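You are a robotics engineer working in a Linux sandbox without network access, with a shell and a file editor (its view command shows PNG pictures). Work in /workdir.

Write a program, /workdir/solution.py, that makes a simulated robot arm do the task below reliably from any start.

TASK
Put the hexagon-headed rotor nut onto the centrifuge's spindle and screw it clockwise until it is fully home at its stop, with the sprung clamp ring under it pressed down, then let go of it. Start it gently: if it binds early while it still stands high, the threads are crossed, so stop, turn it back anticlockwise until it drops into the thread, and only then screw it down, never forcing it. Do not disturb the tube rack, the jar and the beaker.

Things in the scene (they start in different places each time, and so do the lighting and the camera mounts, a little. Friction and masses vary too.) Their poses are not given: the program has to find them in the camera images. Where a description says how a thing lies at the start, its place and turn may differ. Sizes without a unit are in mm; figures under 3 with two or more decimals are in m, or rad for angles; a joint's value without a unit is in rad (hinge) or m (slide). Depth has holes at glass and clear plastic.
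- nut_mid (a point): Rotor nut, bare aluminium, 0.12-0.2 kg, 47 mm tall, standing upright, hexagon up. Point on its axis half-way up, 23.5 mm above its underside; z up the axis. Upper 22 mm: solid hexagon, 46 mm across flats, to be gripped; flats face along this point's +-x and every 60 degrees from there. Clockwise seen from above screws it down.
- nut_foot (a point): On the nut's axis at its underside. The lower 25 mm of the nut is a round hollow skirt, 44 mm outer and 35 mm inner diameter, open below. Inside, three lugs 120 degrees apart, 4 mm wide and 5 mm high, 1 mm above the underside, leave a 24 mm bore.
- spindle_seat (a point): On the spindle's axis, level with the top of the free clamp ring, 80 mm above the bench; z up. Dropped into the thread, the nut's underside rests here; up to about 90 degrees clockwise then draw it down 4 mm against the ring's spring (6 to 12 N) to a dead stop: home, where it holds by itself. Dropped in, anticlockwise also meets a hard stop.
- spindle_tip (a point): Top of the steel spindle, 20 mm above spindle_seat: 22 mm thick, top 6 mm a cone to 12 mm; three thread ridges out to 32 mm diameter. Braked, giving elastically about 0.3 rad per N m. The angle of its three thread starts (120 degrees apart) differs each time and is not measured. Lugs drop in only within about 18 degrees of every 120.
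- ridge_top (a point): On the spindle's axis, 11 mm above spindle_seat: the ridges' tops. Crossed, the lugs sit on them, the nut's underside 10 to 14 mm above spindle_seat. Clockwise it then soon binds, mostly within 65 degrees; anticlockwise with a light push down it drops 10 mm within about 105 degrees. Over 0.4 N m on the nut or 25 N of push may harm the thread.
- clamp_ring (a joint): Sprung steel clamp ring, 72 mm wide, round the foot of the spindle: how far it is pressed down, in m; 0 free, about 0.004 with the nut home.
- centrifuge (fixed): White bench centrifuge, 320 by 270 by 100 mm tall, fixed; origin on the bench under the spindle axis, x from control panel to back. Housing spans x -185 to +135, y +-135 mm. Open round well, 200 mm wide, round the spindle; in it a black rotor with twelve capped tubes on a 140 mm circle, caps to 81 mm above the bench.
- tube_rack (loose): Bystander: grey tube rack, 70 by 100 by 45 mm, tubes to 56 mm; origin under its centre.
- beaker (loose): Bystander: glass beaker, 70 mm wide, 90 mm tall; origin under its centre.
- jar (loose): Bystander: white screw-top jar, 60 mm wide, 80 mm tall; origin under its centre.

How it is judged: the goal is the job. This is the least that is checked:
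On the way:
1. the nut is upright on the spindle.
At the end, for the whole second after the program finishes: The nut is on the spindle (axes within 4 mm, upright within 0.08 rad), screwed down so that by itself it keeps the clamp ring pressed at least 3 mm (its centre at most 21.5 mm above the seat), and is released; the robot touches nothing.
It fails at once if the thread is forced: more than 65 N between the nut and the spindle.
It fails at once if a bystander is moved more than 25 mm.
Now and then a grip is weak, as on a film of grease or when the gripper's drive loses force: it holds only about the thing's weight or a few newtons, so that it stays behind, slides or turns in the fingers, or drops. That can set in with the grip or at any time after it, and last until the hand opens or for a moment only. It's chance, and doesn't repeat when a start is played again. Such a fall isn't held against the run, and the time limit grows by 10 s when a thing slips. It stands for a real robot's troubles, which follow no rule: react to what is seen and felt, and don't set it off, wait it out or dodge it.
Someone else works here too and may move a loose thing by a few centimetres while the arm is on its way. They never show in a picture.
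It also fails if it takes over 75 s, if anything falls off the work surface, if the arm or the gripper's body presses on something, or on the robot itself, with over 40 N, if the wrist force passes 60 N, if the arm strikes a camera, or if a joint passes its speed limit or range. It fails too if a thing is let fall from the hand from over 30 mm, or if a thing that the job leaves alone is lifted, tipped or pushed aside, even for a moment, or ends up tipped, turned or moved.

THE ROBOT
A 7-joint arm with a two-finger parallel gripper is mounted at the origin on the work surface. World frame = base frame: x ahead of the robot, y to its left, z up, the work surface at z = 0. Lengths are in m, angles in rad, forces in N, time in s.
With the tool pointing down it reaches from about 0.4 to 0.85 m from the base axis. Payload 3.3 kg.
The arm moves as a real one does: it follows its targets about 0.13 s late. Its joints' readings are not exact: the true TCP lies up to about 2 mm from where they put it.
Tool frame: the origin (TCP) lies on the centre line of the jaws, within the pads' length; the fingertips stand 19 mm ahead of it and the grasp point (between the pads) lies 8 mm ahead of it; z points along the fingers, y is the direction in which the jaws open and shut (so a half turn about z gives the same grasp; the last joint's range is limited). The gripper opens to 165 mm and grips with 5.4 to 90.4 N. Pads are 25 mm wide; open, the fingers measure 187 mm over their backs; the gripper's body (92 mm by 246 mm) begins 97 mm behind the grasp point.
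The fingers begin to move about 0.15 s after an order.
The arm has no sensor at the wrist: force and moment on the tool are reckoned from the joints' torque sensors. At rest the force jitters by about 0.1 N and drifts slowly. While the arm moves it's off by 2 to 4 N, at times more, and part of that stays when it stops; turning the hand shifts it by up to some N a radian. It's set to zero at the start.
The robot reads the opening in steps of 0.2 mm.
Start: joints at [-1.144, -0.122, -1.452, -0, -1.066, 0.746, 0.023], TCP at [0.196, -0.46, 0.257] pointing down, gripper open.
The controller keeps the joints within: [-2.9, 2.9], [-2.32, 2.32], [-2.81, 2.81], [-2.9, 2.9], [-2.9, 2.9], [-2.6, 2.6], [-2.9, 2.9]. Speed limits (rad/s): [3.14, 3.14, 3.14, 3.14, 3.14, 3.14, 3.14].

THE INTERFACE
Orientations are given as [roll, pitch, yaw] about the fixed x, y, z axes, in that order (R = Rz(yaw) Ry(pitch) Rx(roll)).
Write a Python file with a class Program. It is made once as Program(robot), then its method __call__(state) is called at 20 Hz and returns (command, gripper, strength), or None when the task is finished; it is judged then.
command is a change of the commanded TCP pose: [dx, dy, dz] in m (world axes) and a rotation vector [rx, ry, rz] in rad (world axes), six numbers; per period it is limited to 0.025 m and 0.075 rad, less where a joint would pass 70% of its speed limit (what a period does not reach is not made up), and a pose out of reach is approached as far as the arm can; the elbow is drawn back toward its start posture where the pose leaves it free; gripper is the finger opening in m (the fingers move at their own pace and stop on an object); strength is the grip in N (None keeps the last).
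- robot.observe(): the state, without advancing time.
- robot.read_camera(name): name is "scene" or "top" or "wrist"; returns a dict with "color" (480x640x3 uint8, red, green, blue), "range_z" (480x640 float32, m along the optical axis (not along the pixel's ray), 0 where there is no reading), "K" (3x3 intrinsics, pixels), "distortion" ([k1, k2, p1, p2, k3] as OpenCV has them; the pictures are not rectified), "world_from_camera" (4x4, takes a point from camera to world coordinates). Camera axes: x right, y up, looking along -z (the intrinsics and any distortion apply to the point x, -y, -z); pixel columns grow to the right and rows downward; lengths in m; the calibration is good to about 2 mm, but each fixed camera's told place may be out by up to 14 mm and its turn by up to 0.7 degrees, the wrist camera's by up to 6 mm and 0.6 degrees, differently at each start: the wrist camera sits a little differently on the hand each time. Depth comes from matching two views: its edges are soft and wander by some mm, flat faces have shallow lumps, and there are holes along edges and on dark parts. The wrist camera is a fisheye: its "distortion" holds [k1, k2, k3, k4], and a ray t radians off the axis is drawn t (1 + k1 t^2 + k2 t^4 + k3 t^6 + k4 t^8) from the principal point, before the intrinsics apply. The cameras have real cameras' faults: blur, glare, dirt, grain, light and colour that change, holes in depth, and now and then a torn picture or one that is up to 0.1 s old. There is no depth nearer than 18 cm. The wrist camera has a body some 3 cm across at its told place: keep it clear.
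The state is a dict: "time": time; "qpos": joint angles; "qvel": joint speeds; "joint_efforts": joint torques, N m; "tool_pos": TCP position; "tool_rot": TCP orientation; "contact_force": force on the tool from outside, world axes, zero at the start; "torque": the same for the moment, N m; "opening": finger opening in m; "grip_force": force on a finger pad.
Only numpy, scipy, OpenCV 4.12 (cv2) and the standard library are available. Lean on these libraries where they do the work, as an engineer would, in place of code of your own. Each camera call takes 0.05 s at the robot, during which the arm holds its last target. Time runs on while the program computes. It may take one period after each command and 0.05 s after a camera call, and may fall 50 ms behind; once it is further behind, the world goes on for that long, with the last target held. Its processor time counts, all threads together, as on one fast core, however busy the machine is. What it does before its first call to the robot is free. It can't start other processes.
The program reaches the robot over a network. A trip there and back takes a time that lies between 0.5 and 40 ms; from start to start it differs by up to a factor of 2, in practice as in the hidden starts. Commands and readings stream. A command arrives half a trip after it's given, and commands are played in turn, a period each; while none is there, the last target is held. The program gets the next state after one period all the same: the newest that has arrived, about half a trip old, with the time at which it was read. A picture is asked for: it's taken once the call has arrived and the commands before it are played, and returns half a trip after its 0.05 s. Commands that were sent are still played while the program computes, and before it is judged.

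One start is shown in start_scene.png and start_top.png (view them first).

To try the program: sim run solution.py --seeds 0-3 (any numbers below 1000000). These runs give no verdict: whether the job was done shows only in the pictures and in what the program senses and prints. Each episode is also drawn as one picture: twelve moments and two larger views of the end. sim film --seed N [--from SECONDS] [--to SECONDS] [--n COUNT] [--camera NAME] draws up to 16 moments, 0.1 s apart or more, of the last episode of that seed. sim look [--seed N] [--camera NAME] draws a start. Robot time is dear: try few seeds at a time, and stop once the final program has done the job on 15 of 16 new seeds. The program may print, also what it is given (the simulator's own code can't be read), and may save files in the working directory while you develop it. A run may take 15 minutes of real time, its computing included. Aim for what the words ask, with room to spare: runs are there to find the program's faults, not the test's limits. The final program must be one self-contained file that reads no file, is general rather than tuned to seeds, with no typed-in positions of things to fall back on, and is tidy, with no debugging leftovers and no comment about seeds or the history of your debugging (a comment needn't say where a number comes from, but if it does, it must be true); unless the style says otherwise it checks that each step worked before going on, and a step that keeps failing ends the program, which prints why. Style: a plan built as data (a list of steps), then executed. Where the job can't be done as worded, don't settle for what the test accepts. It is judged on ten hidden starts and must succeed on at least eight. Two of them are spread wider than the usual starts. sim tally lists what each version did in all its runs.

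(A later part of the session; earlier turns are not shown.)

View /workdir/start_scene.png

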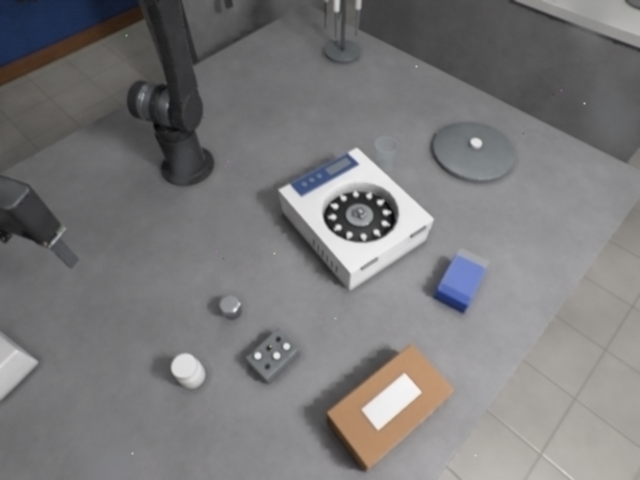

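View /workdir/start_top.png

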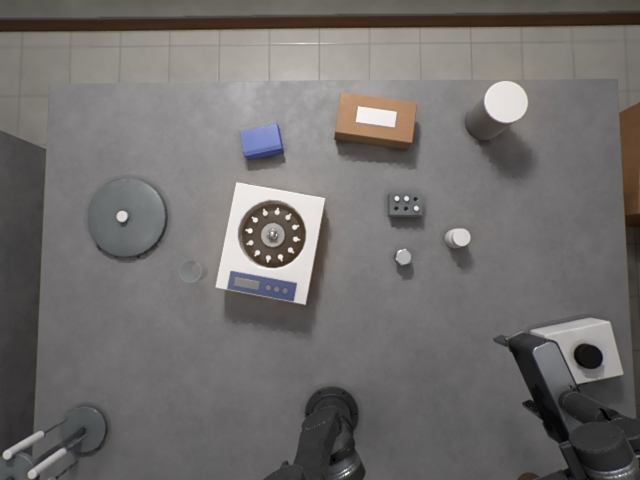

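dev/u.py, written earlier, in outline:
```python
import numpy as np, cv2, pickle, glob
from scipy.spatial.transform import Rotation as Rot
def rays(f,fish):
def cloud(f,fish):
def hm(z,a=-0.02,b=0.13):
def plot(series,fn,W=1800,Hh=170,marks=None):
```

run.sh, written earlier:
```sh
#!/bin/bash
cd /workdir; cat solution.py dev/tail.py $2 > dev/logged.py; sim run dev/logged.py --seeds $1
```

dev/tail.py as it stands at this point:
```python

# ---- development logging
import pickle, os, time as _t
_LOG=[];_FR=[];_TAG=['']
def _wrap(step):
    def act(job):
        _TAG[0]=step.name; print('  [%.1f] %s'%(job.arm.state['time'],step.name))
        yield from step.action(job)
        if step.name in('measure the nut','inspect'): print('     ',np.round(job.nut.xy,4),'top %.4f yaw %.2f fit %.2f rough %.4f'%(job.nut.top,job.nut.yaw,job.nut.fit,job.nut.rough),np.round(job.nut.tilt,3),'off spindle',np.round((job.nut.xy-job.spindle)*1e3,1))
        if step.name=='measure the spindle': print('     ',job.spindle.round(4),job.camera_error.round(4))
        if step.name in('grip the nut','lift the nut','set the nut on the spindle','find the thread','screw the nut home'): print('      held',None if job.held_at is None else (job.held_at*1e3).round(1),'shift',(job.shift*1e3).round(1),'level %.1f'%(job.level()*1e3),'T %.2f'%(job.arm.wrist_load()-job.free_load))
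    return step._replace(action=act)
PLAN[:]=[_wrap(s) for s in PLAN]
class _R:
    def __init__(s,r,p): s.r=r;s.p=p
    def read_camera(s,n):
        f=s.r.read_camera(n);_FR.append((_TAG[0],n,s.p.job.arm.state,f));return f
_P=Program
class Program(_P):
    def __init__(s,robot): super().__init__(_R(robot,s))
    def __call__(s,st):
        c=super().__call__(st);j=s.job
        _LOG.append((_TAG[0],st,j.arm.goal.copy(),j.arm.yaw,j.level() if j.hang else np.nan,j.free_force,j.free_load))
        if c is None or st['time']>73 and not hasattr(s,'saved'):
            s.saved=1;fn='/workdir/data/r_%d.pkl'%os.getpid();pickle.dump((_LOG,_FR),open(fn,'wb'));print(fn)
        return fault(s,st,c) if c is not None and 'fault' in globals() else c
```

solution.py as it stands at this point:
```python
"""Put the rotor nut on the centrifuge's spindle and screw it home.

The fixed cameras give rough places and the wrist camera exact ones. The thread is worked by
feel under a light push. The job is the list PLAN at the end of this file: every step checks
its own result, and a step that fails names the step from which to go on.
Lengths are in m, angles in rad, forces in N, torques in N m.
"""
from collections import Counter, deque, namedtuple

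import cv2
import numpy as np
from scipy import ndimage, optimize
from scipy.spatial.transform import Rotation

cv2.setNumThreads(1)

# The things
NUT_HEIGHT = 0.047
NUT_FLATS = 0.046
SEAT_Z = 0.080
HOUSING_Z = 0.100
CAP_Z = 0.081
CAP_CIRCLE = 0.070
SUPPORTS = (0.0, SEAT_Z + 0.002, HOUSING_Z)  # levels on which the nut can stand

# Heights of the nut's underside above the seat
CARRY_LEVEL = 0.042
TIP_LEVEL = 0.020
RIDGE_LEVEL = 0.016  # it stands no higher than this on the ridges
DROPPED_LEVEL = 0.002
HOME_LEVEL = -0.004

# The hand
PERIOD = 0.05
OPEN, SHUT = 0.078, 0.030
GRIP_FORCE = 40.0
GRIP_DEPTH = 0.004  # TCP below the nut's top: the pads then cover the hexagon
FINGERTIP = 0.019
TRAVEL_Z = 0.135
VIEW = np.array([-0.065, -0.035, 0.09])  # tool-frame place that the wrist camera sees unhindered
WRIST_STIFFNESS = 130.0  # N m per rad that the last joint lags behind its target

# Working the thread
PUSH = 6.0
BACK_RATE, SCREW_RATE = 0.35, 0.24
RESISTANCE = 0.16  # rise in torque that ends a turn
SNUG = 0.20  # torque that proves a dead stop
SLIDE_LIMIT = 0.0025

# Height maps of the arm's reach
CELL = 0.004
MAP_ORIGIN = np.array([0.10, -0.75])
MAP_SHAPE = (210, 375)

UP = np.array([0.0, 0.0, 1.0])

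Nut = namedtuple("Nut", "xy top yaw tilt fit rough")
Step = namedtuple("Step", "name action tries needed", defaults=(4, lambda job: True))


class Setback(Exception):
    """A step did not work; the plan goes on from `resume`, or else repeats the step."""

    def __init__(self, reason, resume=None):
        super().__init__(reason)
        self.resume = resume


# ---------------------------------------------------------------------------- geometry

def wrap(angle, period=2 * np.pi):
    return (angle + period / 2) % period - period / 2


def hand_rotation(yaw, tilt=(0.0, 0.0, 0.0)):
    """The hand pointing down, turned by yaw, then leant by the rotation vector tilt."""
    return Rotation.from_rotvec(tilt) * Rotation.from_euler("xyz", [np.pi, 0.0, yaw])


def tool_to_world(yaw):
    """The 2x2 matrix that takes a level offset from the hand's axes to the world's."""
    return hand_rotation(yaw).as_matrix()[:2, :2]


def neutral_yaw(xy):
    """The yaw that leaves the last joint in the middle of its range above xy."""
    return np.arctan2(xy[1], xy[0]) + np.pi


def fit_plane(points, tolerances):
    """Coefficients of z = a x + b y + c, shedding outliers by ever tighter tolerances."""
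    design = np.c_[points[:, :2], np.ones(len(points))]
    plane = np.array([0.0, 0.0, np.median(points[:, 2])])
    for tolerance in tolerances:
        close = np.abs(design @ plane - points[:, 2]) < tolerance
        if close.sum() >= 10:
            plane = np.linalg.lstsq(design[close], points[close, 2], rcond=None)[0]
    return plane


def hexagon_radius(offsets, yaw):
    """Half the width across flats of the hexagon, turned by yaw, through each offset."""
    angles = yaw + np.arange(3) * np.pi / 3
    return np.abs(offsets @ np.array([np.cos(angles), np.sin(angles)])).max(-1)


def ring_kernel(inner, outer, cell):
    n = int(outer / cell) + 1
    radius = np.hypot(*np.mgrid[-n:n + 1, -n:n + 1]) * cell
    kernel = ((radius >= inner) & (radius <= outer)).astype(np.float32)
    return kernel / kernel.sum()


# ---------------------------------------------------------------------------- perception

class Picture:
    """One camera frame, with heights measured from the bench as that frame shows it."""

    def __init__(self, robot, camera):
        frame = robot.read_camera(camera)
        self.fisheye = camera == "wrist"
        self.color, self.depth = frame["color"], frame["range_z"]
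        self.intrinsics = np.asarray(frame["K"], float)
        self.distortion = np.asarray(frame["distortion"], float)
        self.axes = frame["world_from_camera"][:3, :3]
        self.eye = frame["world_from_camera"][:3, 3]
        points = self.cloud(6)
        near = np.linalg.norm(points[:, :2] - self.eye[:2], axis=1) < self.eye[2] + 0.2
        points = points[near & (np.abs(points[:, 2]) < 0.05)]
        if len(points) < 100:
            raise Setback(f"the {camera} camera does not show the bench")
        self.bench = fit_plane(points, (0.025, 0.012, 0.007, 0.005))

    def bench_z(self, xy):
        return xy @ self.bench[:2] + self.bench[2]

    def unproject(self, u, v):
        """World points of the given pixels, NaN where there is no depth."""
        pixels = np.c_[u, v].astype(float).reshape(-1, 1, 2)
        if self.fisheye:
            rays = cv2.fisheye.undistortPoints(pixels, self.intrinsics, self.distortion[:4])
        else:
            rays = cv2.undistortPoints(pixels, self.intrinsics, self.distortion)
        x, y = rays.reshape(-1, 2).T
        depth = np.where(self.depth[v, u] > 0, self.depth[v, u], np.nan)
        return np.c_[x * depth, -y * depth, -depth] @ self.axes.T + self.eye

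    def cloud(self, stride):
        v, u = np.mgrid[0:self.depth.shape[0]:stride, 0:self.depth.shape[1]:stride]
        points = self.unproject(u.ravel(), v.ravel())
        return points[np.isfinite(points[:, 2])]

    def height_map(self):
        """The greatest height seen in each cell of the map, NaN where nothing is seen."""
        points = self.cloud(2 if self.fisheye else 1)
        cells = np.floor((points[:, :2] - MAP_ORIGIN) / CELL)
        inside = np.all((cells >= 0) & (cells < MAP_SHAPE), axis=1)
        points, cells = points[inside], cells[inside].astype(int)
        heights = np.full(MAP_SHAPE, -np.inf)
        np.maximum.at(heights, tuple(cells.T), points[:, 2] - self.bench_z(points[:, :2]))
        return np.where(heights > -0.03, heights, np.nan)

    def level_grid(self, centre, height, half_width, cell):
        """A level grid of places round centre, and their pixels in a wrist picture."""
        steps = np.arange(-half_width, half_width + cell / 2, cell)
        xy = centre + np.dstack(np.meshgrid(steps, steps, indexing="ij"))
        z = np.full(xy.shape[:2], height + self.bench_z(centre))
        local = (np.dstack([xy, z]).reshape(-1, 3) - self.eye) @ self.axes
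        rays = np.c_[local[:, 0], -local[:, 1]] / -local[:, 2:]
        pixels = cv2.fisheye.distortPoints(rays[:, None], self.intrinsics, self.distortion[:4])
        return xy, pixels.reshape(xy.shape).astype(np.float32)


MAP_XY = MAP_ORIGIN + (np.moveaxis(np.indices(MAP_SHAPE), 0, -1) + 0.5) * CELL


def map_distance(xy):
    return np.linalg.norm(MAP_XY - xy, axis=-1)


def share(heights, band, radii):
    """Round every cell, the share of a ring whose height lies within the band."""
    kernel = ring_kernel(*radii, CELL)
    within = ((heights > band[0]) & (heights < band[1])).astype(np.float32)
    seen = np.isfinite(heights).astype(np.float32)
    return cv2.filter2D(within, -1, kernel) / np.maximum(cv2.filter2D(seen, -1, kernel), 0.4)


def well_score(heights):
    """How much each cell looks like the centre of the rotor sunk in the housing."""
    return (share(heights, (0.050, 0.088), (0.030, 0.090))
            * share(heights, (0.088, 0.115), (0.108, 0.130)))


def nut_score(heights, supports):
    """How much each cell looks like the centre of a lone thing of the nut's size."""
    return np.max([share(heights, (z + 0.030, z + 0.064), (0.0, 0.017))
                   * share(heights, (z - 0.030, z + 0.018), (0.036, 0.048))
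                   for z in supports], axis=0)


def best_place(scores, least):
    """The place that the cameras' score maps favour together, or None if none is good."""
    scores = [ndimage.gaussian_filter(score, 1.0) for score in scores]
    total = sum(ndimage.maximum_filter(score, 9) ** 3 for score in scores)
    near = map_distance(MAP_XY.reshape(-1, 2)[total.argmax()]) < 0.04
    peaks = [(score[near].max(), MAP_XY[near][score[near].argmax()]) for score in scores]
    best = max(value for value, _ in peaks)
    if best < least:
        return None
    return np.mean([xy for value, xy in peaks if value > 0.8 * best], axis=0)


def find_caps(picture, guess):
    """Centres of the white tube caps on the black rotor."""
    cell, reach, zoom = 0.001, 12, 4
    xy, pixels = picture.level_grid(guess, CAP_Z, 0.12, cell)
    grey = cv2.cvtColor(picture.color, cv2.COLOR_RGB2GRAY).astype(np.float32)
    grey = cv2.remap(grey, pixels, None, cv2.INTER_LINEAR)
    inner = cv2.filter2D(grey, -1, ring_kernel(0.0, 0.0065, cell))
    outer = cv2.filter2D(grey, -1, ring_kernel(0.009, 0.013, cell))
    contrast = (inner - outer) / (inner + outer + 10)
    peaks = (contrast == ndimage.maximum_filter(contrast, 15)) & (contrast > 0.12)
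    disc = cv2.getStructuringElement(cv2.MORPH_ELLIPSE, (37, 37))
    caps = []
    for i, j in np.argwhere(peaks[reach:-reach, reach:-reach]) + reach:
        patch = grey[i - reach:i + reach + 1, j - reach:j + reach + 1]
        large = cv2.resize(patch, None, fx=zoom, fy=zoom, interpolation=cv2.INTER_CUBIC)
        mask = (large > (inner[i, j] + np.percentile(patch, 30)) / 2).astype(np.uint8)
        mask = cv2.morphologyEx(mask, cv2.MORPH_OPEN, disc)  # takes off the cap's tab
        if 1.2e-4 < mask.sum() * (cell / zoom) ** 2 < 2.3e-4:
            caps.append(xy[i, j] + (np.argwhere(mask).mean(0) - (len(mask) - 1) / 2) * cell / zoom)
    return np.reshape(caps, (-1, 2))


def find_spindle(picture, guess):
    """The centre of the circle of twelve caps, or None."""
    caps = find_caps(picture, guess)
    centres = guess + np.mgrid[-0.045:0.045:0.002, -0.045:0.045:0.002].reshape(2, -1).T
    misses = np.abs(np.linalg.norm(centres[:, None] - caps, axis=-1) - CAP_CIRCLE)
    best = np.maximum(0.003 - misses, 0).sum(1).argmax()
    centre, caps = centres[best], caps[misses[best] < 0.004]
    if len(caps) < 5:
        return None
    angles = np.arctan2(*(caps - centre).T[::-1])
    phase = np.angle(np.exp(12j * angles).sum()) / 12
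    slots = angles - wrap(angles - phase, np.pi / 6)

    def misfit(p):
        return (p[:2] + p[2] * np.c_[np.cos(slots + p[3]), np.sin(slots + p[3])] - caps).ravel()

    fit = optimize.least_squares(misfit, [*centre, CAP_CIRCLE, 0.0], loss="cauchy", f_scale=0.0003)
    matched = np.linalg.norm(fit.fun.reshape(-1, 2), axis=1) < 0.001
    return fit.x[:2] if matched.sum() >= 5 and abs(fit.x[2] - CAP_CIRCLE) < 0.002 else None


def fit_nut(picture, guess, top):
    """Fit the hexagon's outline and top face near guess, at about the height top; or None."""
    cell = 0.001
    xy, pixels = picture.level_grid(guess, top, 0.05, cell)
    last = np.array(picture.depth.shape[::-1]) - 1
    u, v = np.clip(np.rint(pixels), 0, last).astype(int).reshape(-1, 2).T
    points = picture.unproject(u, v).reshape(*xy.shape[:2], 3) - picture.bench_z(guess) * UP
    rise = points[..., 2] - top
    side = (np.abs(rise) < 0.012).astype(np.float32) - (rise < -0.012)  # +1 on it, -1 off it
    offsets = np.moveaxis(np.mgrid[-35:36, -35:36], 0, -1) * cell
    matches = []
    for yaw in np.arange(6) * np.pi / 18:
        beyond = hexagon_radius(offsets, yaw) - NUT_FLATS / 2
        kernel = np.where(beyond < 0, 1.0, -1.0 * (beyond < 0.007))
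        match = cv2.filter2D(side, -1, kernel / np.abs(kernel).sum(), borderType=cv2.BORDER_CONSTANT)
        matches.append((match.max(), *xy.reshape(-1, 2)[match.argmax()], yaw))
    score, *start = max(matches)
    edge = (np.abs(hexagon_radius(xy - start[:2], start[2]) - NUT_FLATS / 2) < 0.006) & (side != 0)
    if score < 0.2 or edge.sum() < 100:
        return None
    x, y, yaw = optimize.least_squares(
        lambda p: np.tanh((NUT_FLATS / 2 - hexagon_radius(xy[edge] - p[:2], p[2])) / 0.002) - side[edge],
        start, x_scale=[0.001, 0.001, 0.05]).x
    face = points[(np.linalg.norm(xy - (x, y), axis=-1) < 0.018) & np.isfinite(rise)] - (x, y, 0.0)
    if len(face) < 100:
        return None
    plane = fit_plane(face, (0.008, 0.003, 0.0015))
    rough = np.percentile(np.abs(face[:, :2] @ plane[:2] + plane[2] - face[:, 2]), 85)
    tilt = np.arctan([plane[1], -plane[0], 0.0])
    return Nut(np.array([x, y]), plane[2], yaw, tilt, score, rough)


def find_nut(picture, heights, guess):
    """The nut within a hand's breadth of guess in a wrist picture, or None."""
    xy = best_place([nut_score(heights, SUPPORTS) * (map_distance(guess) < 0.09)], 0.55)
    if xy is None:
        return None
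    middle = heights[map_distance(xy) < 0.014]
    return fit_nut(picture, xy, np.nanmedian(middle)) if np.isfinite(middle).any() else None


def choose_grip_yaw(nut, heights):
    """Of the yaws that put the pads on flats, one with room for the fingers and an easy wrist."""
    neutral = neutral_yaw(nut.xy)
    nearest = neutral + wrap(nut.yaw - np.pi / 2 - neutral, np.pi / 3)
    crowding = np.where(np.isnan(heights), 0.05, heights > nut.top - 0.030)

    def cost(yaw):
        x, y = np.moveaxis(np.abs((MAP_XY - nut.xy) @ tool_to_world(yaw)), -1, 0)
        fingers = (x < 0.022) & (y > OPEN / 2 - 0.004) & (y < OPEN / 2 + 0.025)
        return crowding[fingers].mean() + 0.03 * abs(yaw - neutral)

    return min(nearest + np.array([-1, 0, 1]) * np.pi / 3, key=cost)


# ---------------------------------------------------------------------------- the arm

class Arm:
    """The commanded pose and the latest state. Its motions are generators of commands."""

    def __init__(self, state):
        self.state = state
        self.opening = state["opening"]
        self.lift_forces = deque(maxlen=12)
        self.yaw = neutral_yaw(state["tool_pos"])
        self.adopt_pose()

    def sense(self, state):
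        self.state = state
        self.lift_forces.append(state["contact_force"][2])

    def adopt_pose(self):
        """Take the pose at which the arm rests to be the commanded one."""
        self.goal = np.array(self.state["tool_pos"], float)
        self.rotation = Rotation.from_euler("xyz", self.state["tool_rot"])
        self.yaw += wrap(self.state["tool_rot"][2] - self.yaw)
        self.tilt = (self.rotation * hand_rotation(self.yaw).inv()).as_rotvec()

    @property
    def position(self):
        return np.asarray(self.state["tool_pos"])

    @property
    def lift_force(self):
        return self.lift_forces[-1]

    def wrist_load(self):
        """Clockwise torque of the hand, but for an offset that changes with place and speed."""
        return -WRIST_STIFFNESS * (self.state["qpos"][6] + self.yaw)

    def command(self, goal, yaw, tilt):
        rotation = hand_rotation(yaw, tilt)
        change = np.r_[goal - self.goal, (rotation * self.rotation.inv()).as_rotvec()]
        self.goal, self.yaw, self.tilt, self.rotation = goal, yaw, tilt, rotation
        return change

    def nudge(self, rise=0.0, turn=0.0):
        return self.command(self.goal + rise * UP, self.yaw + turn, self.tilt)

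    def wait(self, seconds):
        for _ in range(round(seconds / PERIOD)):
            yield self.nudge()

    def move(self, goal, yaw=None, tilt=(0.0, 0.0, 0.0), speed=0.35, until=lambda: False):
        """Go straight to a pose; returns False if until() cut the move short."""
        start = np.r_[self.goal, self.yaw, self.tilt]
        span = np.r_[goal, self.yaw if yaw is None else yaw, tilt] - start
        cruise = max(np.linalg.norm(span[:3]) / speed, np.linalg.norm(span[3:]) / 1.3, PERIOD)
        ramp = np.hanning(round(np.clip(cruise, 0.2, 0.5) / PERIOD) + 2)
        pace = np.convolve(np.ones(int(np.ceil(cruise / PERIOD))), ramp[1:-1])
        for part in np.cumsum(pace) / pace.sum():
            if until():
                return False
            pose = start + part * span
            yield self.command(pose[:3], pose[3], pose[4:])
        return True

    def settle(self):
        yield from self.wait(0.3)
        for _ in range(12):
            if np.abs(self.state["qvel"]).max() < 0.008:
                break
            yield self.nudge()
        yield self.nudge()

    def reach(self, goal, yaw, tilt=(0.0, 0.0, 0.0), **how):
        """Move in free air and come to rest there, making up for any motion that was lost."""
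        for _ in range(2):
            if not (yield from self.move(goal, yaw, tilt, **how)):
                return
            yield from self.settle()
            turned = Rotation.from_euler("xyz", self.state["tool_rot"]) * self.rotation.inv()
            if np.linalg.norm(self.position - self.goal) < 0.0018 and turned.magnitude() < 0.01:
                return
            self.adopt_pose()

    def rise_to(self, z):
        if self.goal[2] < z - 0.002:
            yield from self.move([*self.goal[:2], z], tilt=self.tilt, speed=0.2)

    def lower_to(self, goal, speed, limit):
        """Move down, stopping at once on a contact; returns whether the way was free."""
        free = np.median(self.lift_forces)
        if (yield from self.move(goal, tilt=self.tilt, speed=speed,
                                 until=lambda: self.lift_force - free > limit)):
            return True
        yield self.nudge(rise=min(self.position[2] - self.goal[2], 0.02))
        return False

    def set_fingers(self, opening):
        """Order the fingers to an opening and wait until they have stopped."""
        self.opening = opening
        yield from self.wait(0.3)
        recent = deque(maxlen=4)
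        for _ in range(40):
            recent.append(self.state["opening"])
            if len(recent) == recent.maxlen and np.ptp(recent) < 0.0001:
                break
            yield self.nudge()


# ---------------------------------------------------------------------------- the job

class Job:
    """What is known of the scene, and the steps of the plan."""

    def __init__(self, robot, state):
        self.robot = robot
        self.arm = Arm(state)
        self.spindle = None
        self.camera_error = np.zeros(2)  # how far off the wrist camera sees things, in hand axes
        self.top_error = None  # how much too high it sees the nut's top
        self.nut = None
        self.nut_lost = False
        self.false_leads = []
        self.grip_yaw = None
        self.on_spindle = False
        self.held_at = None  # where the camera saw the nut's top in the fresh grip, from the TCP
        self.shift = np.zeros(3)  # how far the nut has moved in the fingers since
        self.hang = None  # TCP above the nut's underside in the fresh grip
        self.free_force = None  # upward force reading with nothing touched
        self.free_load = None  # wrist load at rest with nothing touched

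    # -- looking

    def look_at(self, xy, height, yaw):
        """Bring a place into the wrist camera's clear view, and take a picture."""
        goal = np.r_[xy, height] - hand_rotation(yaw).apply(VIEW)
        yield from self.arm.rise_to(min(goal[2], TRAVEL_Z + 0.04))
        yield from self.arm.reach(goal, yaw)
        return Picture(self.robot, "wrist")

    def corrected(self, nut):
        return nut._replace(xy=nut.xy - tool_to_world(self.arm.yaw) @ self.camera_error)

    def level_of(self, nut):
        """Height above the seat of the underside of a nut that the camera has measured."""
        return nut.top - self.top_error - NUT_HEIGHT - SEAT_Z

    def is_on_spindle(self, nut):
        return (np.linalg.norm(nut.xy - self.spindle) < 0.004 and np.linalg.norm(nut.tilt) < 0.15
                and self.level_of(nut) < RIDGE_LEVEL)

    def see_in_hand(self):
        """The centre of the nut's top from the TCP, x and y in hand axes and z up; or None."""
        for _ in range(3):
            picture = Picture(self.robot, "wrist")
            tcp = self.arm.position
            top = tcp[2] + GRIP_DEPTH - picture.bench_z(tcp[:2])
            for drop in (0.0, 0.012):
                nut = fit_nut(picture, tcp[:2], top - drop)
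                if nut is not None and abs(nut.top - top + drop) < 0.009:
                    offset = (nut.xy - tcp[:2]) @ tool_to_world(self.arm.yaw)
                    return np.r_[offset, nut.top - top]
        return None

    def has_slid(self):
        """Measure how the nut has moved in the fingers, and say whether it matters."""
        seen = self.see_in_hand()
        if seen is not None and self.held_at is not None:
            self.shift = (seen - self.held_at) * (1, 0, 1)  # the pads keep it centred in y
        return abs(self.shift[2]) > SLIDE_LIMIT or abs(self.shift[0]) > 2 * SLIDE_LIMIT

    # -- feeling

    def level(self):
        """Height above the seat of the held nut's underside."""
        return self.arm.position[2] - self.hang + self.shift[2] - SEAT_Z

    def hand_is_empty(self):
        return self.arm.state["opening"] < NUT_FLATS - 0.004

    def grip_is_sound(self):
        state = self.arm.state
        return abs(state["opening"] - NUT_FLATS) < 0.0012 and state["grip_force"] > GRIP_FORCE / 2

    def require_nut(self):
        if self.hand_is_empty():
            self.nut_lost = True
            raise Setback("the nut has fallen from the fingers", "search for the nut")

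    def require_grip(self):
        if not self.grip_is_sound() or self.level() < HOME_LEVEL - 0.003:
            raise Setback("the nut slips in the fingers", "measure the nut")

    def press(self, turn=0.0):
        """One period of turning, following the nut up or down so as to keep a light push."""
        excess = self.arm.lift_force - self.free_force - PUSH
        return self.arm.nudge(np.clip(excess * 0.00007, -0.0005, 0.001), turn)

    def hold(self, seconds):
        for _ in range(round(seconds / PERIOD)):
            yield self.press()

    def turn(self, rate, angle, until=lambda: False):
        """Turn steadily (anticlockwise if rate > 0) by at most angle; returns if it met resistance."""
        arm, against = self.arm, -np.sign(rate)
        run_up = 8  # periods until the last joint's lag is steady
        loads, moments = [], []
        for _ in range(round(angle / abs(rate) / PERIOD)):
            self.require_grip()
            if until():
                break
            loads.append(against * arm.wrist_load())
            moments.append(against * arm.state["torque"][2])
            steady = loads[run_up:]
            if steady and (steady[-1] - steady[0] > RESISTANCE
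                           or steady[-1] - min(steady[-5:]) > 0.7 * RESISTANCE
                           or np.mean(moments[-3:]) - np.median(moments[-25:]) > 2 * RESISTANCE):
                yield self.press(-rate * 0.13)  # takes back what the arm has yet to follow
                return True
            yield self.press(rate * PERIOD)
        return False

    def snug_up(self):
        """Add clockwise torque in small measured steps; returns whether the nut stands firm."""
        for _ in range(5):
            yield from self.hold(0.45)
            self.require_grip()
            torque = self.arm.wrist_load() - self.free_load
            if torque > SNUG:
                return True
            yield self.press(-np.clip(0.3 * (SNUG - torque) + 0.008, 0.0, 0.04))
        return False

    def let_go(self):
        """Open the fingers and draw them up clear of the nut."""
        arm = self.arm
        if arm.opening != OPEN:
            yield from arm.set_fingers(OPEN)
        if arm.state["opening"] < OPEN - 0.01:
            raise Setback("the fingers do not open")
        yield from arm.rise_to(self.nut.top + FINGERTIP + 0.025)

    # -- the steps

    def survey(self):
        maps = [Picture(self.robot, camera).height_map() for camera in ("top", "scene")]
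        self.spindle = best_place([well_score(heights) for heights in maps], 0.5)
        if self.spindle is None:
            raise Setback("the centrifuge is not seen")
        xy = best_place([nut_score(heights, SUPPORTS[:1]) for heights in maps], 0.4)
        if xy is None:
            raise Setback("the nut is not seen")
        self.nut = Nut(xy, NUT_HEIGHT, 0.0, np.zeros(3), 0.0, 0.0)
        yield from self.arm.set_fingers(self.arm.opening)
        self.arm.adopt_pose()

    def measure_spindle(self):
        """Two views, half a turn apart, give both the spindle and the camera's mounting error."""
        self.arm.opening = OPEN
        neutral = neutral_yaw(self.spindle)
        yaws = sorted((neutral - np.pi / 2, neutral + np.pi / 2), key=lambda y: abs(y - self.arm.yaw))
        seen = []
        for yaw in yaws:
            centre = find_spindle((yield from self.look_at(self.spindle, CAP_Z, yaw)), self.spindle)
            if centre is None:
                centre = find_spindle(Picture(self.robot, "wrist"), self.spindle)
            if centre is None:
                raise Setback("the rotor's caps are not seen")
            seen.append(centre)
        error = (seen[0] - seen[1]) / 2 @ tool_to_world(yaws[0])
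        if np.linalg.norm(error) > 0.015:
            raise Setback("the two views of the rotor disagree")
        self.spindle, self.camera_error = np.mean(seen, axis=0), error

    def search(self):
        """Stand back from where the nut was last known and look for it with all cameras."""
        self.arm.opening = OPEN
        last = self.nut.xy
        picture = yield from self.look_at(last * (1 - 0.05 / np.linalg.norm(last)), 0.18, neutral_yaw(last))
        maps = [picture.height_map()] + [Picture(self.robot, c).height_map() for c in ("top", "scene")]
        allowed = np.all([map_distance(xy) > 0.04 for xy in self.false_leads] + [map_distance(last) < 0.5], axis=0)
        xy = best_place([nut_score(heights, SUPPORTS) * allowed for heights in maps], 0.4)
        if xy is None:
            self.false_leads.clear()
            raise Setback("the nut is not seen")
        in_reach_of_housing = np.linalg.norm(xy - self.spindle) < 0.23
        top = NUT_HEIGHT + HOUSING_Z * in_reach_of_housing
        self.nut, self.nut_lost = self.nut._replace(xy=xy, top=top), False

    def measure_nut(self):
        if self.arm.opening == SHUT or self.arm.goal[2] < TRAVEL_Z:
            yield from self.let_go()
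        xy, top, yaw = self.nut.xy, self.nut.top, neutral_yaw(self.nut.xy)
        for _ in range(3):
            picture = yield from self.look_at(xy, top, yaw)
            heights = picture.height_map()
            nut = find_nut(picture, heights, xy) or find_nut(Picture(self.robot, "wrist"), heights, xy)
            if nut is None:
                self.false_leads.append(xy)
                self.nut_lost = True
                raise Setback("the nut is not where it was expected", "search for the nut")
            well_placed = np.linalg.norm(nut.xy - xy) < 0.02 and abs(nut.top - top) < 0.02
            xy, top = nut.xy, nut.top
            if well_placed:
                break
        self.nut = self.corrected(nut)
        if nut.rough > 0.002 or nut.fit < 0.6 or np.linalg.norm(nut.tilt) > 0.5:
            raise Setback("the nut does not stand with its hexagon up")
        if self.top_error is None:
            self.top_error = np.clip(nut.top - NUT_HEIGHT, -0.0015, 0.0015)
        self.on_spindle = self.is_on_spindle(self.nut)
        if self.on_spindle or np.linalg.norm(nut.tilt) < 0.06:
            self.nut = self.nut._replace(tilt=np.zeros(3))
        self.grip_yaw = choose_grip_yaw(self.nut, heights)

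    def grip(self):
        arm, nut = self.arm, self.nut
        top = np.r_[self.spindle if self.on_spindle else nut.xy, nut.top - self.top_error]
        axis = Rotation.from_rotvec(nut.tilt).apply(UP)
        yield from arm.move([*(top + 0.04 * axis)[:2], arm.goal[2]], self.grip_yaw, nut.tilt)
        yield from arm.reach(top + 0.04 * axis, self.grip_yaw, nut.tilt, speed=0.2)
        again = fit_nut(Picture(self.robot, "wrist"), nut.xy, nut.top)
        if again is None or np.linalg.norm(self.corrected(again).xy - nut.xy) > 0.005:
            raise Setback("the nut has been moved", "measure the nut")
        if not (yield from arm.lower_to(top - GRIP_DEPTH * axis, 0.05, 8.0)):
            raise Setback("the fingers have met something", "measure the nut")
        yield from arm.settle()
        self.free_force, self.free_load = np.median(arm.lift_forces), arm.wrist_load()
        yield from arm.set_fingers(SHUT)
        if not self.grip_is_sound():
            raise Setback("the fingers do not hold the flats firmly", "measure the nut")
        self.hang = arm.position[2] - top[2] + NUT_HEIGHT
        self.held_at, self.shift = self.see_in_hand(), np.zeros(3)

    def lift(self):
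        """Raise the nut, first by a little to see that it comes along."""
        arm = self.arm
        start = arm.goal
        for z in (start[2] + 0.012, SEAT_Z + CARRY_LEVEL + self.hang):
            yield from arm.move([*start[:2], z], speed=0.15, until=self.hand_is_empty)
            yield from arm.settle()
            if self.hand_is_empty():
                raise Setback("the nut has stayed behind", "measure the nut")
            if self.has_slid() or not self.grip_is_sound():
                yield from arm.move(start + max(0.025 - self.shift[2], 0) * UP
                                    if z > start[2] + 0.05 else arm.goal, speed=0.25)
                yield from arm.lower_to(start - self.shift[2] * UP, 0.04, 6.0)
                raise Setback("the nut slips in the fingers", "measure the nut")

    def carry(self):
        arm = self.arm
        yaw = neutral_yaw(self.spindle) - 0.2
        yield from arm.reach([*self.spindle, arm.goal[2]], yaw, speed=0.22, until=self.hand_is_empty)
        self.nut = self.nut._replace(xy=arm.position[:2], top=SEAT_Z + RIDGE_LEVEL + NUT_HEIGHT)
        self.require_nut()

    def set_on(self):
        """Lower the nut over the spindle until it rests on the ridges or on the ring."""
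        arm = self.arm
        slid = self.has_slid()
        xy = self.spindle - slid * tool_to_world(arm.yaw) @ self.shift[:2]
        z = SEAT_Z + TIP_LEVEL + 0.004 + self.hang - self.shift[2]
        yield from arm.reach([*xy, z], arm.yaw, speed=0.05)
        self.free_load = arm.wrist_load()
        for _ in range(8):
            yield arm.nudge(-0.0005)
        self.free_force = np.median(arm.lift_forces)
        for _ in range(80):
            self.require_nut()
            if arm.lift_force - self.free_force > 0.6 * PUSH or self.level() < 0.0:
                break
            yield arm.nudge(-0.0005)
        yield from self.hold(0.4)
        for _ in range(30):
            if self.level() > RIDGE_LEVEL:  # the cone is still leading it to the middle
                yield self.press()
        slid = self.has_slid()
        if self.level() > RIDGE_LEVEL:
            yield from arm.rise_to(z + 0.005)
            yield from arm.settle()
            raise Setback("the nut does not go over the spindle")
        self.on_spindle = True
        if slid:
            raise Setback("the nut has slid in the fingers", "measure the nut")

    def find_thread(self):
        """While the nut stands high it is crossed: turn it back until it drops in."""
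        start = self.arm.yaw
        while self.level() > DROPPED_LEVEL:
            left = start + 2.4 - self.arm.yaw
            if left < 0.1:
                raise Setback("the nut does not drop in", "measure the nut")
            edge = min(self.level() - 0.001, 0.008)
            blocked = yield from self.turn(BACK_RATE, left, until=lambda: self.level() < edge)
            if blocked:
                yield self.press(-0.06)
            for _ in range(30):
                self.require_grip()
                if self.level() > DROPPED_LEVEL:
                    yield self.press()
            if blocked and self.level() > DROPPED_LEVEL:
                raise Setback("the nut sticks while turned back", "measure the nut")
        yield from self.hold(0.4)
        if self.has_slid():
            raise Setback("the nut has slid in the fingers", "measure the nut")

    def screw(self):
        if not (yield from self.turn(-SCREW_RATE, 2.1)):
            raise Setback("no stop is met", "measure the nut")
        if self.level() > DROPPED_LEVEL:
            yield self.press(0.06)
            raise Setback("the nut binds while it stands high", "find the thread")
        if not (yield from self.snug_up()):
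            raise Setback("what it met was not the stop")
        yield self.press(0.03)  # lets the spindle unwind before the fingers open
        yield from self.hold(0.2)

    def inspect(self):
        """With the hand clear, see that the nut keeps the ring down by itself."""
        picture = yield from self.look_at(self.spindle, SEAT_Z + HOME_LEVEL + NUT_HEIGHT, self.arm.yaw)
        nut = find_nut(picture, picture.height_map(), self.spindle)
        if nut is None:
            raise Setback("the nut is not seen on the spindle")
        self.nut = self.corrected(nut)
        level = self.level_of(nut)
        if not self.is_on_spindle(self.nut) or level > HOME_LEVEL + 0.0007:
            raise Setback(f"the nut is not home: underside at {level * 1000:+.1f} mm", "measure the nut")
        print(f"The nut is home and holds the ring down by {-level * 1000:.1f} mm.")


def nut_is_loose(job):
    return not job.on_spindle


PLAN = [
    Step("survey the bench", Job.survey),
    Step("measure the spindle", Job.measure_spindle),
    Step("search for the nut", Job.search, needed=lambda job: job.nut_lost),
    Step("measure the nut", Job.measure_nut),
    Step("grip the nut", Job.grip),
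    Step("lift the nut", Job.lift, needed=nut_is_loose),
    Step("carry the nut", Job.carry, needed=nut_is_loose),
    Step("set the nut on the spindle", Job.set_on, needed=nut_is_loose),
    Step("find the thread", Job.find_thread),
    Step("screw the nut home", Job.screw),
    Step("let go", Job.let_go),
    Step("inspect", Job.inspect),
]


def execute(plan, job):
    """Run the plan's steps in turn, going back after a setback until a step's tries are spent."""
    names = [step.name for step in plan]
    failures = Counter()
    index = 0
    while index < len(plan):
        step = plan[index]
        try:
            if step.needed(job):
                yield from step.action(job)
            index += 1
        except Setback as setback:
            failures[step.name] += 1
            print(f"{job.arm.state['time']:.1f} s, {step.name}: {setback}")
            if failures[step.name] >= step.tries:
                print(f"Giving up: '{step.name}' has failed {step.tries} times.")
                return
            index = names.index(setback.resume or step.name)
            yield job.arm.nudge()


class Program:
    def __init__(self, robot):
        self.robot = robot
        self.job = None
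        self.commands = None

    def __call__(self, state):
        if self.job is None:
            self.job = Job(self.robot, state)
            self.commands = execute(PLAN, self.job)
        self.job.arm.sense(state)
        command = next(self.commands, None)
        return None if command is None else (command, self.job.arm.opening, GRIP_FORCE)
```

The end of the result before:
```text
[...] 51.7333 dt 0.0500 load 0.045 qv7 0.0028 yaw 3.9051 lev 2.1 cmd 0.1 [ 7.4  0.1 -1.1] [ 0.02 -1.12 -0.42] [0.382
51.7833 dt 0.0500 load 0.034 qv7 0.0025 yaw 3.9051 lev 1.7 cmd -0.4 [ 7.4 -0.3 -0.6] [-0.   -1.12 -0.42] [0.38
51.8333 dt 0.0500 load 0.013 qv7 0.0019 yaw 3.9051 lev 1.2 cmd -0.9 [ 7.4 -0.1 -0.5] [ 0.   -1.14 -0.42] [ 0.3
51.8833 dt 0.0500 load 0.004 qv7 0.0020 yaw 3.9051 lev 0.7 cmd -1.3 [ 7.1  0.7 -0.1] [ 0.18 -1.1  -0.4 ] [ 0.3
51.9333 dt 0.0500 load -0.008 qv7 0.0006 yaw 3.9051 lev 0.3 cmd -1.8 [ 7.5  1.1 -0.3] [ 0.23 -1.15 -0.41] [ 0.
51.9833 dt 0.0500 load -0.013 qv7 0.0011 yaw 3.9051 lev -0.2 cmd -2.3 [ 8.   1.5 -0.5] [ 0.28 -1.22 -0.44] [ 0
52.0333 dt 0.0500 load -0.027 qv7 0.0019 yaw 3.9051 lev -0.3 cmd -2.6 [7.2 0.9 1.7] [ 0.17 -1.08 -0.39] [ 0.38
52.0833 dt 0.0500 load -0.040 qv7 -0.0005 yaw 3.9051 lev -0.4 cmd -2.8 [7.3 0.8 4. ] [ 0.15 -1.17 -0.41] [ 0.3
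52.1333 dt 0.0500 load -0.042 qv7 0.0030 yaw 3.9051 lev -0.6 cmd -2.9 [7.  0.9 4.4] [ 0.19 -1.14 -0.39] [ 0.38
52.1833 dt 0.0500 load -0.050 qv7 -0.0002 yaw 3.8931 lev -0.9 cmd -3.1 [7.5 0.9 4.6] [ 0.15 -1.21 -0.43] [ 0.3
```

```bash
cd /workdir; cat > dev/v9.py <<'E'
from u import *
import sys; sys.path.insert(0,'/workdir')
import solution as S
class R:
    def __init__(s,f): s.f=f
    def read_camera(s,n): return s.f
for fn in sys.argv[1:]:
    log,fr=pickle.load(open(fn,'rb'));sp=[l for l in log if l[0]=='screw the nut home'][-1][2][:2]
    for tag,n,st,f in fr:
        if tag in('measure the spindle','inspect'):
            p=S.Picture(R(f),n);H=p.height_map();d=S.map_distance(sp);P=p.cloud(1);r=np.linalg.norm(P[:,:2]-sp,axis=1);z=P[:,2]-p.bench_z(P[:,:2])
            m=(r>0.11)&(r<0.125)&(abs(z-.1)<.01)
            print(fn,tag,'housing %.4f (%d) map %.4f ring %.4f top %.4f'%(np.median(z[m]),m.sum(),np.nanmedian(H[(d>.11)&(d<.125)]),np.median(z[(r>.027)&(r<.032)&(z<.09)]),np.median(z[r<.014])),p.bench_z(sp).round(4))
E
python3 dev/v9.py data/r_*
```

```text
data/r_7354.pkl measure the spindle housing 0.1002 (5904) map 0.1008 ring 0.0801 top 0.0943 -0.0009
data/r_7354.pkl measure the spindle housing 0.1002 (5943) map 0.1007 ring 0.0800 top 0.0951 -0.0004
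data/r_7354.pkl inspect housing 0.1001 (4702) map 0.1005 ring 0.0764 top 0.1239 -0.0009
data/r_7356.pkl measure the spindle housing 0.0999 (6022) map 0.1005 ring 0.0797 top 0.0943 -0.0022
data/r_7356.pkl measure the spindle housing 0.1000 (5907) map 0.1005 ring 0.0796 top 0.0939 -0.0018
data/r_7356.pkl inspect housing 0.0999 (4775) map 0.1003 ring 0.0757 top 0.1236 -0.0021
data/r_7358.pkl measure the spindle housing 0.0996 (5199) map 0.1002 ring 0.0796 top 0.0941 -0.0048
data/r_7358.pkl measure the spindle housing 0.0996 (4972) map 0.1002 ring 0.0798 top 0.0936 -0.0043
data/r_7358.pkl inspect housing 0.0997 (4474) map 0.1001 ring 0.0769 top 0.1231 -0.0046
```

```bash
cd /workdir; python3 - <<'E'
s=open('solution.py').read()
def rep(a,b,n=1):
    global s
    assert s.count(a)==n,(a,s.count(a)); s=s.replace(a,b)
rep("PUSH = 6.0\nBACK_RATE, SCREW_RATE = 0.35, 0.24","PUSH = (5.5, 9.0)  # least and greatest push down\nBACK_RATE, SCREW_RATE = 0.40, 0.25")
rep('''def fit_nut(''','''def housing_height(picture, centre):
    """The height at which the picture shows the housing's top round the well."""
    points = picture.cloud(3)
    heights = points[:, 2] - picture.bench_z(points[:, :2])
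    radii = np.linalg.norm(points[:, :2] - centre, axis=1)
    rim = heights[(radii > 0.110) & (radii < 0.125) & (np.abs(heights - HOUSING_Z) < 0.005)]
    return np.median(rim) if len(rim) > 50 else HOUSING_Z


def fit_nut(''')
rep('''        self.top_error = None  # how much too high it sees the nut's top
''','''        self.height_scale = 1.0  # how much it stretches heights
        self.top_error = None  # how much too high it sees the nut's bright top
''')
rep('''    def level_of(self, nut):
        """Height above the seat of the underside of a nut that the camera has measured."""
        return nut.top - self.top_error - NUT_HEIGHT - SEAT_Z
''','''    def top_of(self, nut):
        return nut.top / self.height_scale - self.top_error

    def level_of(self, nut):
        """Height above the seat of the underside of a nut that the camera has measured."""
        return self.top_of(nut) - NUT_HEIGHT - SEAT_Z
''')
rep('''            top = tcp[2] + GRIP_DEPTH - picture.bench_z(tcp[:2])
            for drop in (0.0, 0.012):
                nut = fit_nut(picture, tcp[:2], top - drop)
                if nut is not None and abs(nut.top - top + drop) < 0.009:
                    offset = (nut.xy - tcp[:2]) @ tool_to_world(self.arm.yaw)
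                    return np.r_[offset, nut.top - top]
''','''            for top in tcp[2] + GRIP_DEPTH - np.array([0.0, 0.012]):
                nut = fit_nut(picture, tcp[:2], top)
                if nut is not None and abs(nut.top - top) < 0.009:
                    offset = (nut.xy - tcp[:2]) @ tool_to_world(self.arm.yaw)
                    return np.r_[offset, nut.top + picture.bench_z(tcp[:2]) - tcp[2]]
''')
rep('''        seen = self.see_in_hand()
        if seen is not None and self.held_at is not None:
            self.shift = (seen - self.held_at) * (1, 0, 1)  # the pads keep it centred in y
''','''        if self.held_at is None:
            return False
        seen = self.see_in_hand()
        if seen is None:
            return True
        self.shift = (seen - self.held_at) * (1, 0, 1)  # the pads keep it centred in y
''')
rep("< 0.0012 and state","< 0.0015 and state")
rep('''        excess = self.arm.lift_force - self.free_force - PUSH
        return self.arm.nudge(np.clip(excess * 0.00007, -0.0005, 0.001), turn)
''','''        push = self.arm.lift_force - self.free_force
        excess = push - np.clip(push, *PUSH)
        return self.arm.nudge(np.clip(excess * 0.0001, -0.0005, 0.001), turn)
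''')
rep("steady[-1] - steady[0] > RESISTANCE","steady[-1] - min(steady) > RESISTANCE")
rep("-rate * 0.13","-rate * 0.11")
rep('''    def snug_up(self):
        """Add clockwise torque in small measured steps; returns whether the nut stands firm."""
        for _ in range(5):
            yield from self.hold(0.45)
            self.require_grip()
            torque = self.arm.wrist_load() - self.free_load
            if torque > SNUG:
                return True
            yield self.press(-np.clip(0.3 * (SNUG - torque) + 0.008, 0.0, 0.04))
        return False
''','''    def stands_firm(self, direction):
        """Try a resistance with small turns, reading the torque at rest after each."""
        for _ in range(4):
            yield from self.hold(0.45)
            self.require_grip()
            torque = direction * (self.free_load - self.arm.wrist_load())
            if torque > SNUG:
                yield self.press(-direction * 0.03)  # lets the spindle unwind
                return True
            yield self.press(direction * min(0.3 * (SNUG - torque) + 0.008, 0.04))
        return False
''')
rep('''        seen = []
        for yaw in yaws:
            centre = find_spindle((yield from self.look_at(self.spindle, CAP_Z, yaw)), self.spindle)
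            if centre is None:
                centre = find_spindle(Picture(self.robot, "wrist"), self.spindle)
            if centre is None:
                raise Setback("the rotor's caps are not seen")
            seen.append(centre)
''','''        seen, rims = [], []
        for yaw in yaws:
            picture = yield from self.look_at(self.spindle, CAP_Z, yaw)
            centre = find_spindle(picture, self.spindle)
            if centre is None:
                centre = find_spindle(Picture(self.robot, "wrist"), self.spindle)
            if centre is None:
                raise Setback("the rotor's caps are not seen")
            seen.append(centre)
            rims.append(housing_height(picture, centre))
''')
rep('''np.mean(seen, axis=0), error
''','''np.mean(seen, axis=0), error
        self.height_scale = np.mean(rims) / HOUSING_Z
''')
rep("np.clip(nut.top - NUT_HEIGHT,","np.clip(nut.top / self.height_scale - NUT_HEIGHT,")
rep("nut.top - self.top_error]","self.top_of(nut)]")
rep('''speed=0.15, until=self.hand_is_empty)
            yield from arm.settle()''','''speed=0.15, until=lambda: not self.grip_is_sound())
            yield from arm.settle()''')
rep('''                yield from arm.move(start + max(0.025 - self.shift[2], 0) * UP
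                                    if z > start[2] + 0.05 else arm.goal, speed=0.25)
''','''                yield from arm.move([*start[:2], min(arm.goal[2], start[2] + 0.025)], speed=0.25)
''')
rep("> 0.6 * PUSH or","> 0.6 * PUSH[0] or")
a=s.index('    def find_thread');b=s.index('    def inspect')
s=s[:a]+'''    def find_thread(self):
        """While the nut stands high it is crossed: turn it back until it drops in."""
        end = self.arm.yaw + 2.3
        while self.level() > DROPPED_LEVEL:
            if end - self.arm.yaw < 0.1:
                raise Setback("the nut does not drop in", "measure the nut")
            edge = min(self.level() - 0.001, 0.008)
            resisted = yield from self.turn(BACK_RATE, end - self.arm.yaw, lambda: self.level() < edge)
            if resisted and self.level() > edge and (yield from self.stands_firm(+1)):
                raise Setback("the nut sticks while turned back", "measure the nut")
            for _ in range(30):
                self.require_grip()
                if DROPPED_LEVEL < self.level() < edge:
                    yield self.press()
        yield from self.hold(0.4)
        if self.has_slid():
            raise Setback("the nut has slid in the fingers", "measure the nut")

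    def screw(self):
        """Turn clockwise until the nut stands firm, which it may only do at the bottom."""
        end = self.arm.yaw - 2.1
        while (yield from self.turn(-SCREW_RATE, self.arm.yaw - end)):
            if (yield from self.stands_firm(-1)):
                yield from self.hold(0.2)
                if self.level() > DROPPED_LEVEL:
                    raise Setback("the nut binds while it stands high", "find the thread")
                return
        raise Setback("no stop is met", "measure the nut")

'''+s[b:]
open('solution.py','w').write(s)
E
sed -i "s/,'T %.2f'%(job.arm.wrist_load()-job.free_load)//" dev/tail.py
cat > dev/peak.py <<'E'
from u import *
import sys
for fn in sys.argv[1:]:
    log,fr=pickle.load(open(fn,'rb'));tags=np.array([l[0] for l in log])
    g=lambda n:np.array([l[1][n] for l in log])
    F=g('contact_force');T=g('torque');Ft=Rot.from_euler('xyz',g('tool_rot')).inv().apply(F);A=np.c_[Ft[:,:2],np.ones(len(F))]
    free=np.isin(tags,['measure the spindle']);c=np.linalg.lstsq(A[free],T[free,2],rcond=None)[0];r=T[:,2]-A@c
    m=np.isin(tags,['find the thread','screw the nut home','set the nut on the spindle'])
    if not m.any(): continue
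    f0=np.array([l[5] or 0 for l in log]);ld=np.array([-130*(l[1]['qpos'][6]+l[3])-(l[6] or 0) for l in log]);yaw=np.array([l[3] for l in log]);ld=ld+130*np.r_[0,np.diff(yaw)]
    still=m&(np.abs(g('qvel')[:,6])<0.004)&(np.abs(np.r_[0,0,yaw[1:-1]-yaw[:-2]])<1e-9)&(np.abs(np.r_[0,0,0,yaw[1:-2]-yaw[:-3]])<1e-9)&(tags!='set the nut on the spindle')
    print(fn,'Tz corr %.2f..%.2f'%(r[m].min(),r[m].max()),'static %.2f..%.2f'%(ld[still].min(),ld[still].max()),'push max %.1f'%(F[m,2]-f0[m]).max(),'q7 %.2f..%.2f'%(g('qpos')[:,6].min(),g('qpos')[:,6].max()))
E
rm data/r_*; dev/run.sh 5-10; python3 dev/peak.py data/r_*
```

```text
seed 5: ran (33.22 s, 0.26 s of it while the program computed)
  peaks (forces smoothed over 0.04 s; joint_speed as a share of its limit): {'wrist_N': 8.88, 'joint_speed': 0.44}
  printed:
      [0.0] survey the bench
      [0.8] measure the spindle
          [0.6481 0.0132] [-0.0036 -0.0014]
      [8.4] measure the nut
          [ 0.5769 -0.1787] top 0.0475 yaw -0.10 fit 0.86 rough 0.0010 [0. 0. 0.] off spindle [ -71.1 -191.8]
      [10.9] grip the nut
          held [ -1.3 -14.2   1.1] shift [0. 0. 0.] level -80.0
      [14.6] lift the nut
          held [ -1.3 -14.2   1.1] shift [0.2 0.  0. ] level 42.1
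      [17.0] carry the nut
      [18.8] set the nut on the spindle
          held [ -1.3 -14.2   1.1] shift [-0.1  0.  -0.3] level 4.5
      [22.1] find the thread
          held [ -1.3 -14.2   1.1] shift [-0.5  0.  -0.2] level -0.9
      [22.9] screw the nut home
          held [ -1.3 -14.2   1.1] shift [-0.5  0.  -0.2] level -4.2
      [29.5] let go
      [30.9] inspect
    The nut is home and holds the ring down by 3.9 mm.
          [0.6485 0.0132] top 0.1234 yaw 0.14 fit 0.90 rough 0.0010 [ 0.002 -0.014  0.   ] off spindle [0.4 0.1]
    /workdir/data/r_11813.pkl
seed 6: ran (39.04 s, 0.28 s of it while the program computed)
  peaks (forces smoothed over 0.04 s; joint_speed as a share of its limit): {'wrist_N': 6.58, 'joint_speed': 0.44}
  printed:
      [0.0] survey the bench
      [0.7] measure the spindle
          [0.5596 0.1845] [ 0.0017 -0.0007]
      [8.5] measure the nut
          [ 0.3972 -0.2961] top 0.0474 yaw 0.05 fit 0.89 rough 0.0010 [0. 0. 0.] off spindle [-162.5 -480.6]
      [11.3] grip the nut
          held [-0.2 -5.2  8.2] shift [0. 0. 0.] level -80.0
      [15.0] lift the nut
          held [-0.2 -5.2  8.2] shift [-0.4  0.  -0. ] level 42.3
      [17.3] carry the nut
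      [20.5] set the nut on the spindle
          held [-0.2 -5.2  8.2] shift [ 0.5 -0.  -0.1] level 9.9
      [23.6] find the thread
          held [-0.2 -5.2  8.2] shift [ 0.1  0.  -0.3] level -2.1
      [27.9] screw the nut home
          held [-0.2 -5.2  8.2] shift [ 0.1  0.  -0.3] level -4.2
      [35.4] let go
      [36.8] inspect
    The nut is home and holds the ring down by 3.9 mm.
          [0.5597 0.1847] top 0.1231 yaw -0.02 fit 0.90 rough 0.0010 [ 0.008 -0.003  0.   ] off spindle [0.1 0.3]
    /workdir/data/r_11814.pkl
seed 7: ran (42.95 s, 0.22 s of it while the program computed)
  peaks (forces smoothed over 0.04 s; joint_speed as a share of its limit): {'wrist_N': 6.49, 'joint_speed': 0.44}
  printed:
      [0.0] survey the bench
      [0.7] measure the spindle
          [0.5253 0.024 ] [0.0019 0.002 ]
      [8.0] measure the nut
          [ 0.4703 -0.2932] top 0.0476 yaw 0.59 fit 0.91 rough 0.0011 [0. 0. 0.] off spindle [ -55.  -317.1]
      [10.6] grip the nut
          held [ 0.3 -1.6  4.6] shift [0. 0. 0.] level -80.0
      [14.5] lift the nut
    15.4 s, lift the nut: the nut slips in the fingers
      [15.4] measure the nut
          [ 0.4704 -0.293 ] top 0.0475 yaw 0.66 fit 0.90 rough 0.0010 [0. 0. 0.] off spindle [ -55. -317.]
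      [18.1] grip the nut
          held [ 0.4 -3.   4.8] shift [0. 0. 0.] level -80.1
      [21.9] lift the nut
          held [ 0.4 -3.   4.8] shift [-0.6 -0.  -0.1] level 42.1
      [24.2] carry the nut
      [26.6] set the nut on the spindle
          held [ 0.4 -3.   4.8] shift [-0.4  0.   0.1] level 9.8
      [29.7] find the thread
          held [ 0.4 -3.   4.8] shift [-0.2  0.  -0.1] level -0.6
      [32.3] screw the nut home
          held [ 0.4 -3.   4.8] shift [-0.2  0.  -0.1] level -4.3
      [39.3] let go
      [40.7] inspect
    The nut is home and holds the ring down by 4.0 mm.
          [0.5253 0.0239] top 0.1235 yaw 0.61 fit 0.89 rough 0.0010 [0.01  0.004 0.   ] off spindle [ 0.  -0.1]
    /workdir/data/r_11817.pkl
seed 8: ran (47.77 s, 0.23 s of it while the program computed)
  peaks (forces smoothed over 0.04 s; joint_speed as a share of its limit): {'wrist_N': 8.17, 'joint_speed': 0.44}; upsets: ['nut was moved 16 mm at 9.9 s']
  printed:
      [0.0] survey the bench
      [0.7] measure the spindle
          [0.5905 0.0826] [0.0027 0.0013]
      [8.3] measure the nut
          [ 0.4234 -0.2607] top 0.0478 yaw 0.90 fit 0.92 rough 0.0010 [0. 0. 0.] off spindle [-167.2 -343.3]
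      [12.0] grip the nut
          held [ 1.7 -1.9  3.3] shift [0. 0. 0.] level -80.0
      [15.7] lift the nut
          held [ 1.7 -1.9  3.3] shift [ 1.5 -0.  -0. ] level 42.1
      [18.0] carry the nut
      [20.6] set the nut on the spindle
          held [ 1.7 -1.9  3.3] shift [-0.6  0.   0. ] level 13.4
      [23.4] find the thread
    26.4 s, find the thread: the nut sticks while turned back
      [26.4] measure the nut
          [0.5912 0.0812] top 0.1383 yaw 0.10 fit 0.89 rough 0.0011 [0. 0. 0.] off spindle [ 0.7 -1.4]
      [28.9] grip the nut
          held [ 1.1 -1.4  3.1] shift [0. 0. 0.] level 10.0
      [32.9] find the thread
          held [ 1.1 -1.4  3.1] shift [-0.3  0.   0. ] level -0.8
      [36.9] screw the nut home
          held [ 1.1 -1.4  3.1] shift [-0.3  0.   0. ] level -3.9
      [44.2] let go
      [45.5] inspect
    The nut is home and holds the ring down by 4.0 mm.
          [0.5915 0.0833] top 0.1243 yaw 0.86 fit 0.92 rough 0.0010 [ 0.004 -0.008  0.   ] off spindle [1.  0.8]
    /workdir/data/r_11818.pkl
seed 9: ran (36.42 s, 0.19 s of it while the program computed)
  peaks (forces smoothed over 0.04 s; joint_speed as a share of its limit): {'wrist_N': 6.16, 'joint_speed': 0.44}; upsets: ['nut was moved 22 mm at 9.6 s']
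  printed:
      [0.0] survey the bench
      [0.7] measure the spindle
          [0.5717 0.1119] [-0.     -0.0023]
      [8.3] measure the nut
          [ 0.4312 -0.1908] top 0.0476 yaw 0.82 fit 0.91 rough 0.0010 [0. 0. 0.] off spindle [-140.5 -302.7]
      [11.6] grip the nut
          held [-0.6 -6.3  4.6] shift [0. 0. 0.] level -80.0
      [15.4] lift the nut
          held [-0.6 -6.3  4.6] shift [ 0.2 -0.  -0.1] level 42.2
      [17.7] carry the nut
      [20.1] set the nut on the spindle
          held [-0.6 -6.3  4.6] shift [-0.3  0.  -0.2] level 9.5
      [23.3] find the thread
          held [-0.6 -6.3  4.6] shift [ 0.   0.  -0.1] level -0.1
      [25.0] screw the nut home
          held [-0.6 -6.3  4.6] shift [ 0.   0.  -0.1] level -4.0
      [32.8] let go
      [34.2] inspect
    The nut is home and holds the ring down by 3.9 mm.
          [0.5714 0.1119] top 0.1236 yaw 0.42 fit 0.91 rough 0.0010 [ 0.    -0.008  0.   ] off spindle [-0.3  0. ]
    /workdir/data/r_14758.pkl
seed 10: ran (38.42 s, 0.16 s of it while the program computed)
  peaks (forces smoothed over 0.04 s; joint_speed as a share of its limit): {'wrist_N': 7.41, 'joint_speed': 0.44}
  printed:
      [0.0] survey the bench
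      [0.7] measure the spindle
          [0.5259 0.019 ] [0.0041 0.005 ]
      [8.1] measure the nut
          [ 0.5039 -0.2947] top 0.0477 yaw 0.54 fit 0.91 rough 0.0011 [0. 0. 0.] off spindle [ -22.  -313.7]
      [10.6] grip the nut
          held [ 3.2  1.6 -0.6] shift [0. 0. 0.] level -80.0
      [14.7] lift the nut
          held [ 3.2  1.6 -0.6] shift [ 0.2 -0.  -0.1] level 42.1
      [17.1] carry the nut
      [19.4] set the nut on the spindle
          held [ 3.2  1.6 -0.6] shift [ 0.3 -0.   0.1] level 9.9
      [22.5] find the thread
          held [ 3.2  1.6 -0.6] shift [-0.1  0.  -0.1] level -1.2
      [27.3] screw the nut home
          held [ 3.2  1.6 -0.6] shift [-0.1  0.  -0.1] level -4.2
      [34.7] let go
      [36.1] inspect
    The nut is home and holds the ring down by 3.9 mm.
          [0.526  0.0191] top 0.1239 yaw 0.31 fit 0.90 rough 0.0010 [ 0.    -0.002  0.   ] off spindle [0.1 0. ]
    /workdir/data/r_15072.pkl
seed 5 drawn, picture: /workdir/pics/film_16_5.png
seed 6 drawn, picture: /workdir/pics/film_16_6.png
seed 7 drawn, picture: /workdir/pics/film_16_7.png
seed 8 drawn, picture: /workdir/pics/film_16_8.png
seed 9 drawn, picture: /workdir/pics/film_16_9.png
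seed 10 drawn, picture: /workdir/pics/film_16_10.png
6 run
data/r_11813.pkl Tz corr -0.19..0.73 static -0.05..0.05 push max 9.5 q7 -1.66..1.69
data/r_11814.pkl Tz corr -0.13..0.28 static -0.15..0.23 push max 8.5 q7 -1.67..1.70
data/r_11817.pkl Tz corr -0.03..0.21 static -0.10..0.23 push max 8.6 q7 -1.68..1.71
data/r_11818.pkl Tz corr -0.07..0.37 static -0.61..0.34 push max 10.2 q7 -1.67..1.69
data/r_14758.pkl Tz corr -0.10..0.27 static -0.19..0.24 push max 9.2 q7 -1.67..1.70
data/r_15072.pkl Tz corr -0.12..0.27 static -0.12..0.20 push max 9.5 q7 -1.68..1.71
```

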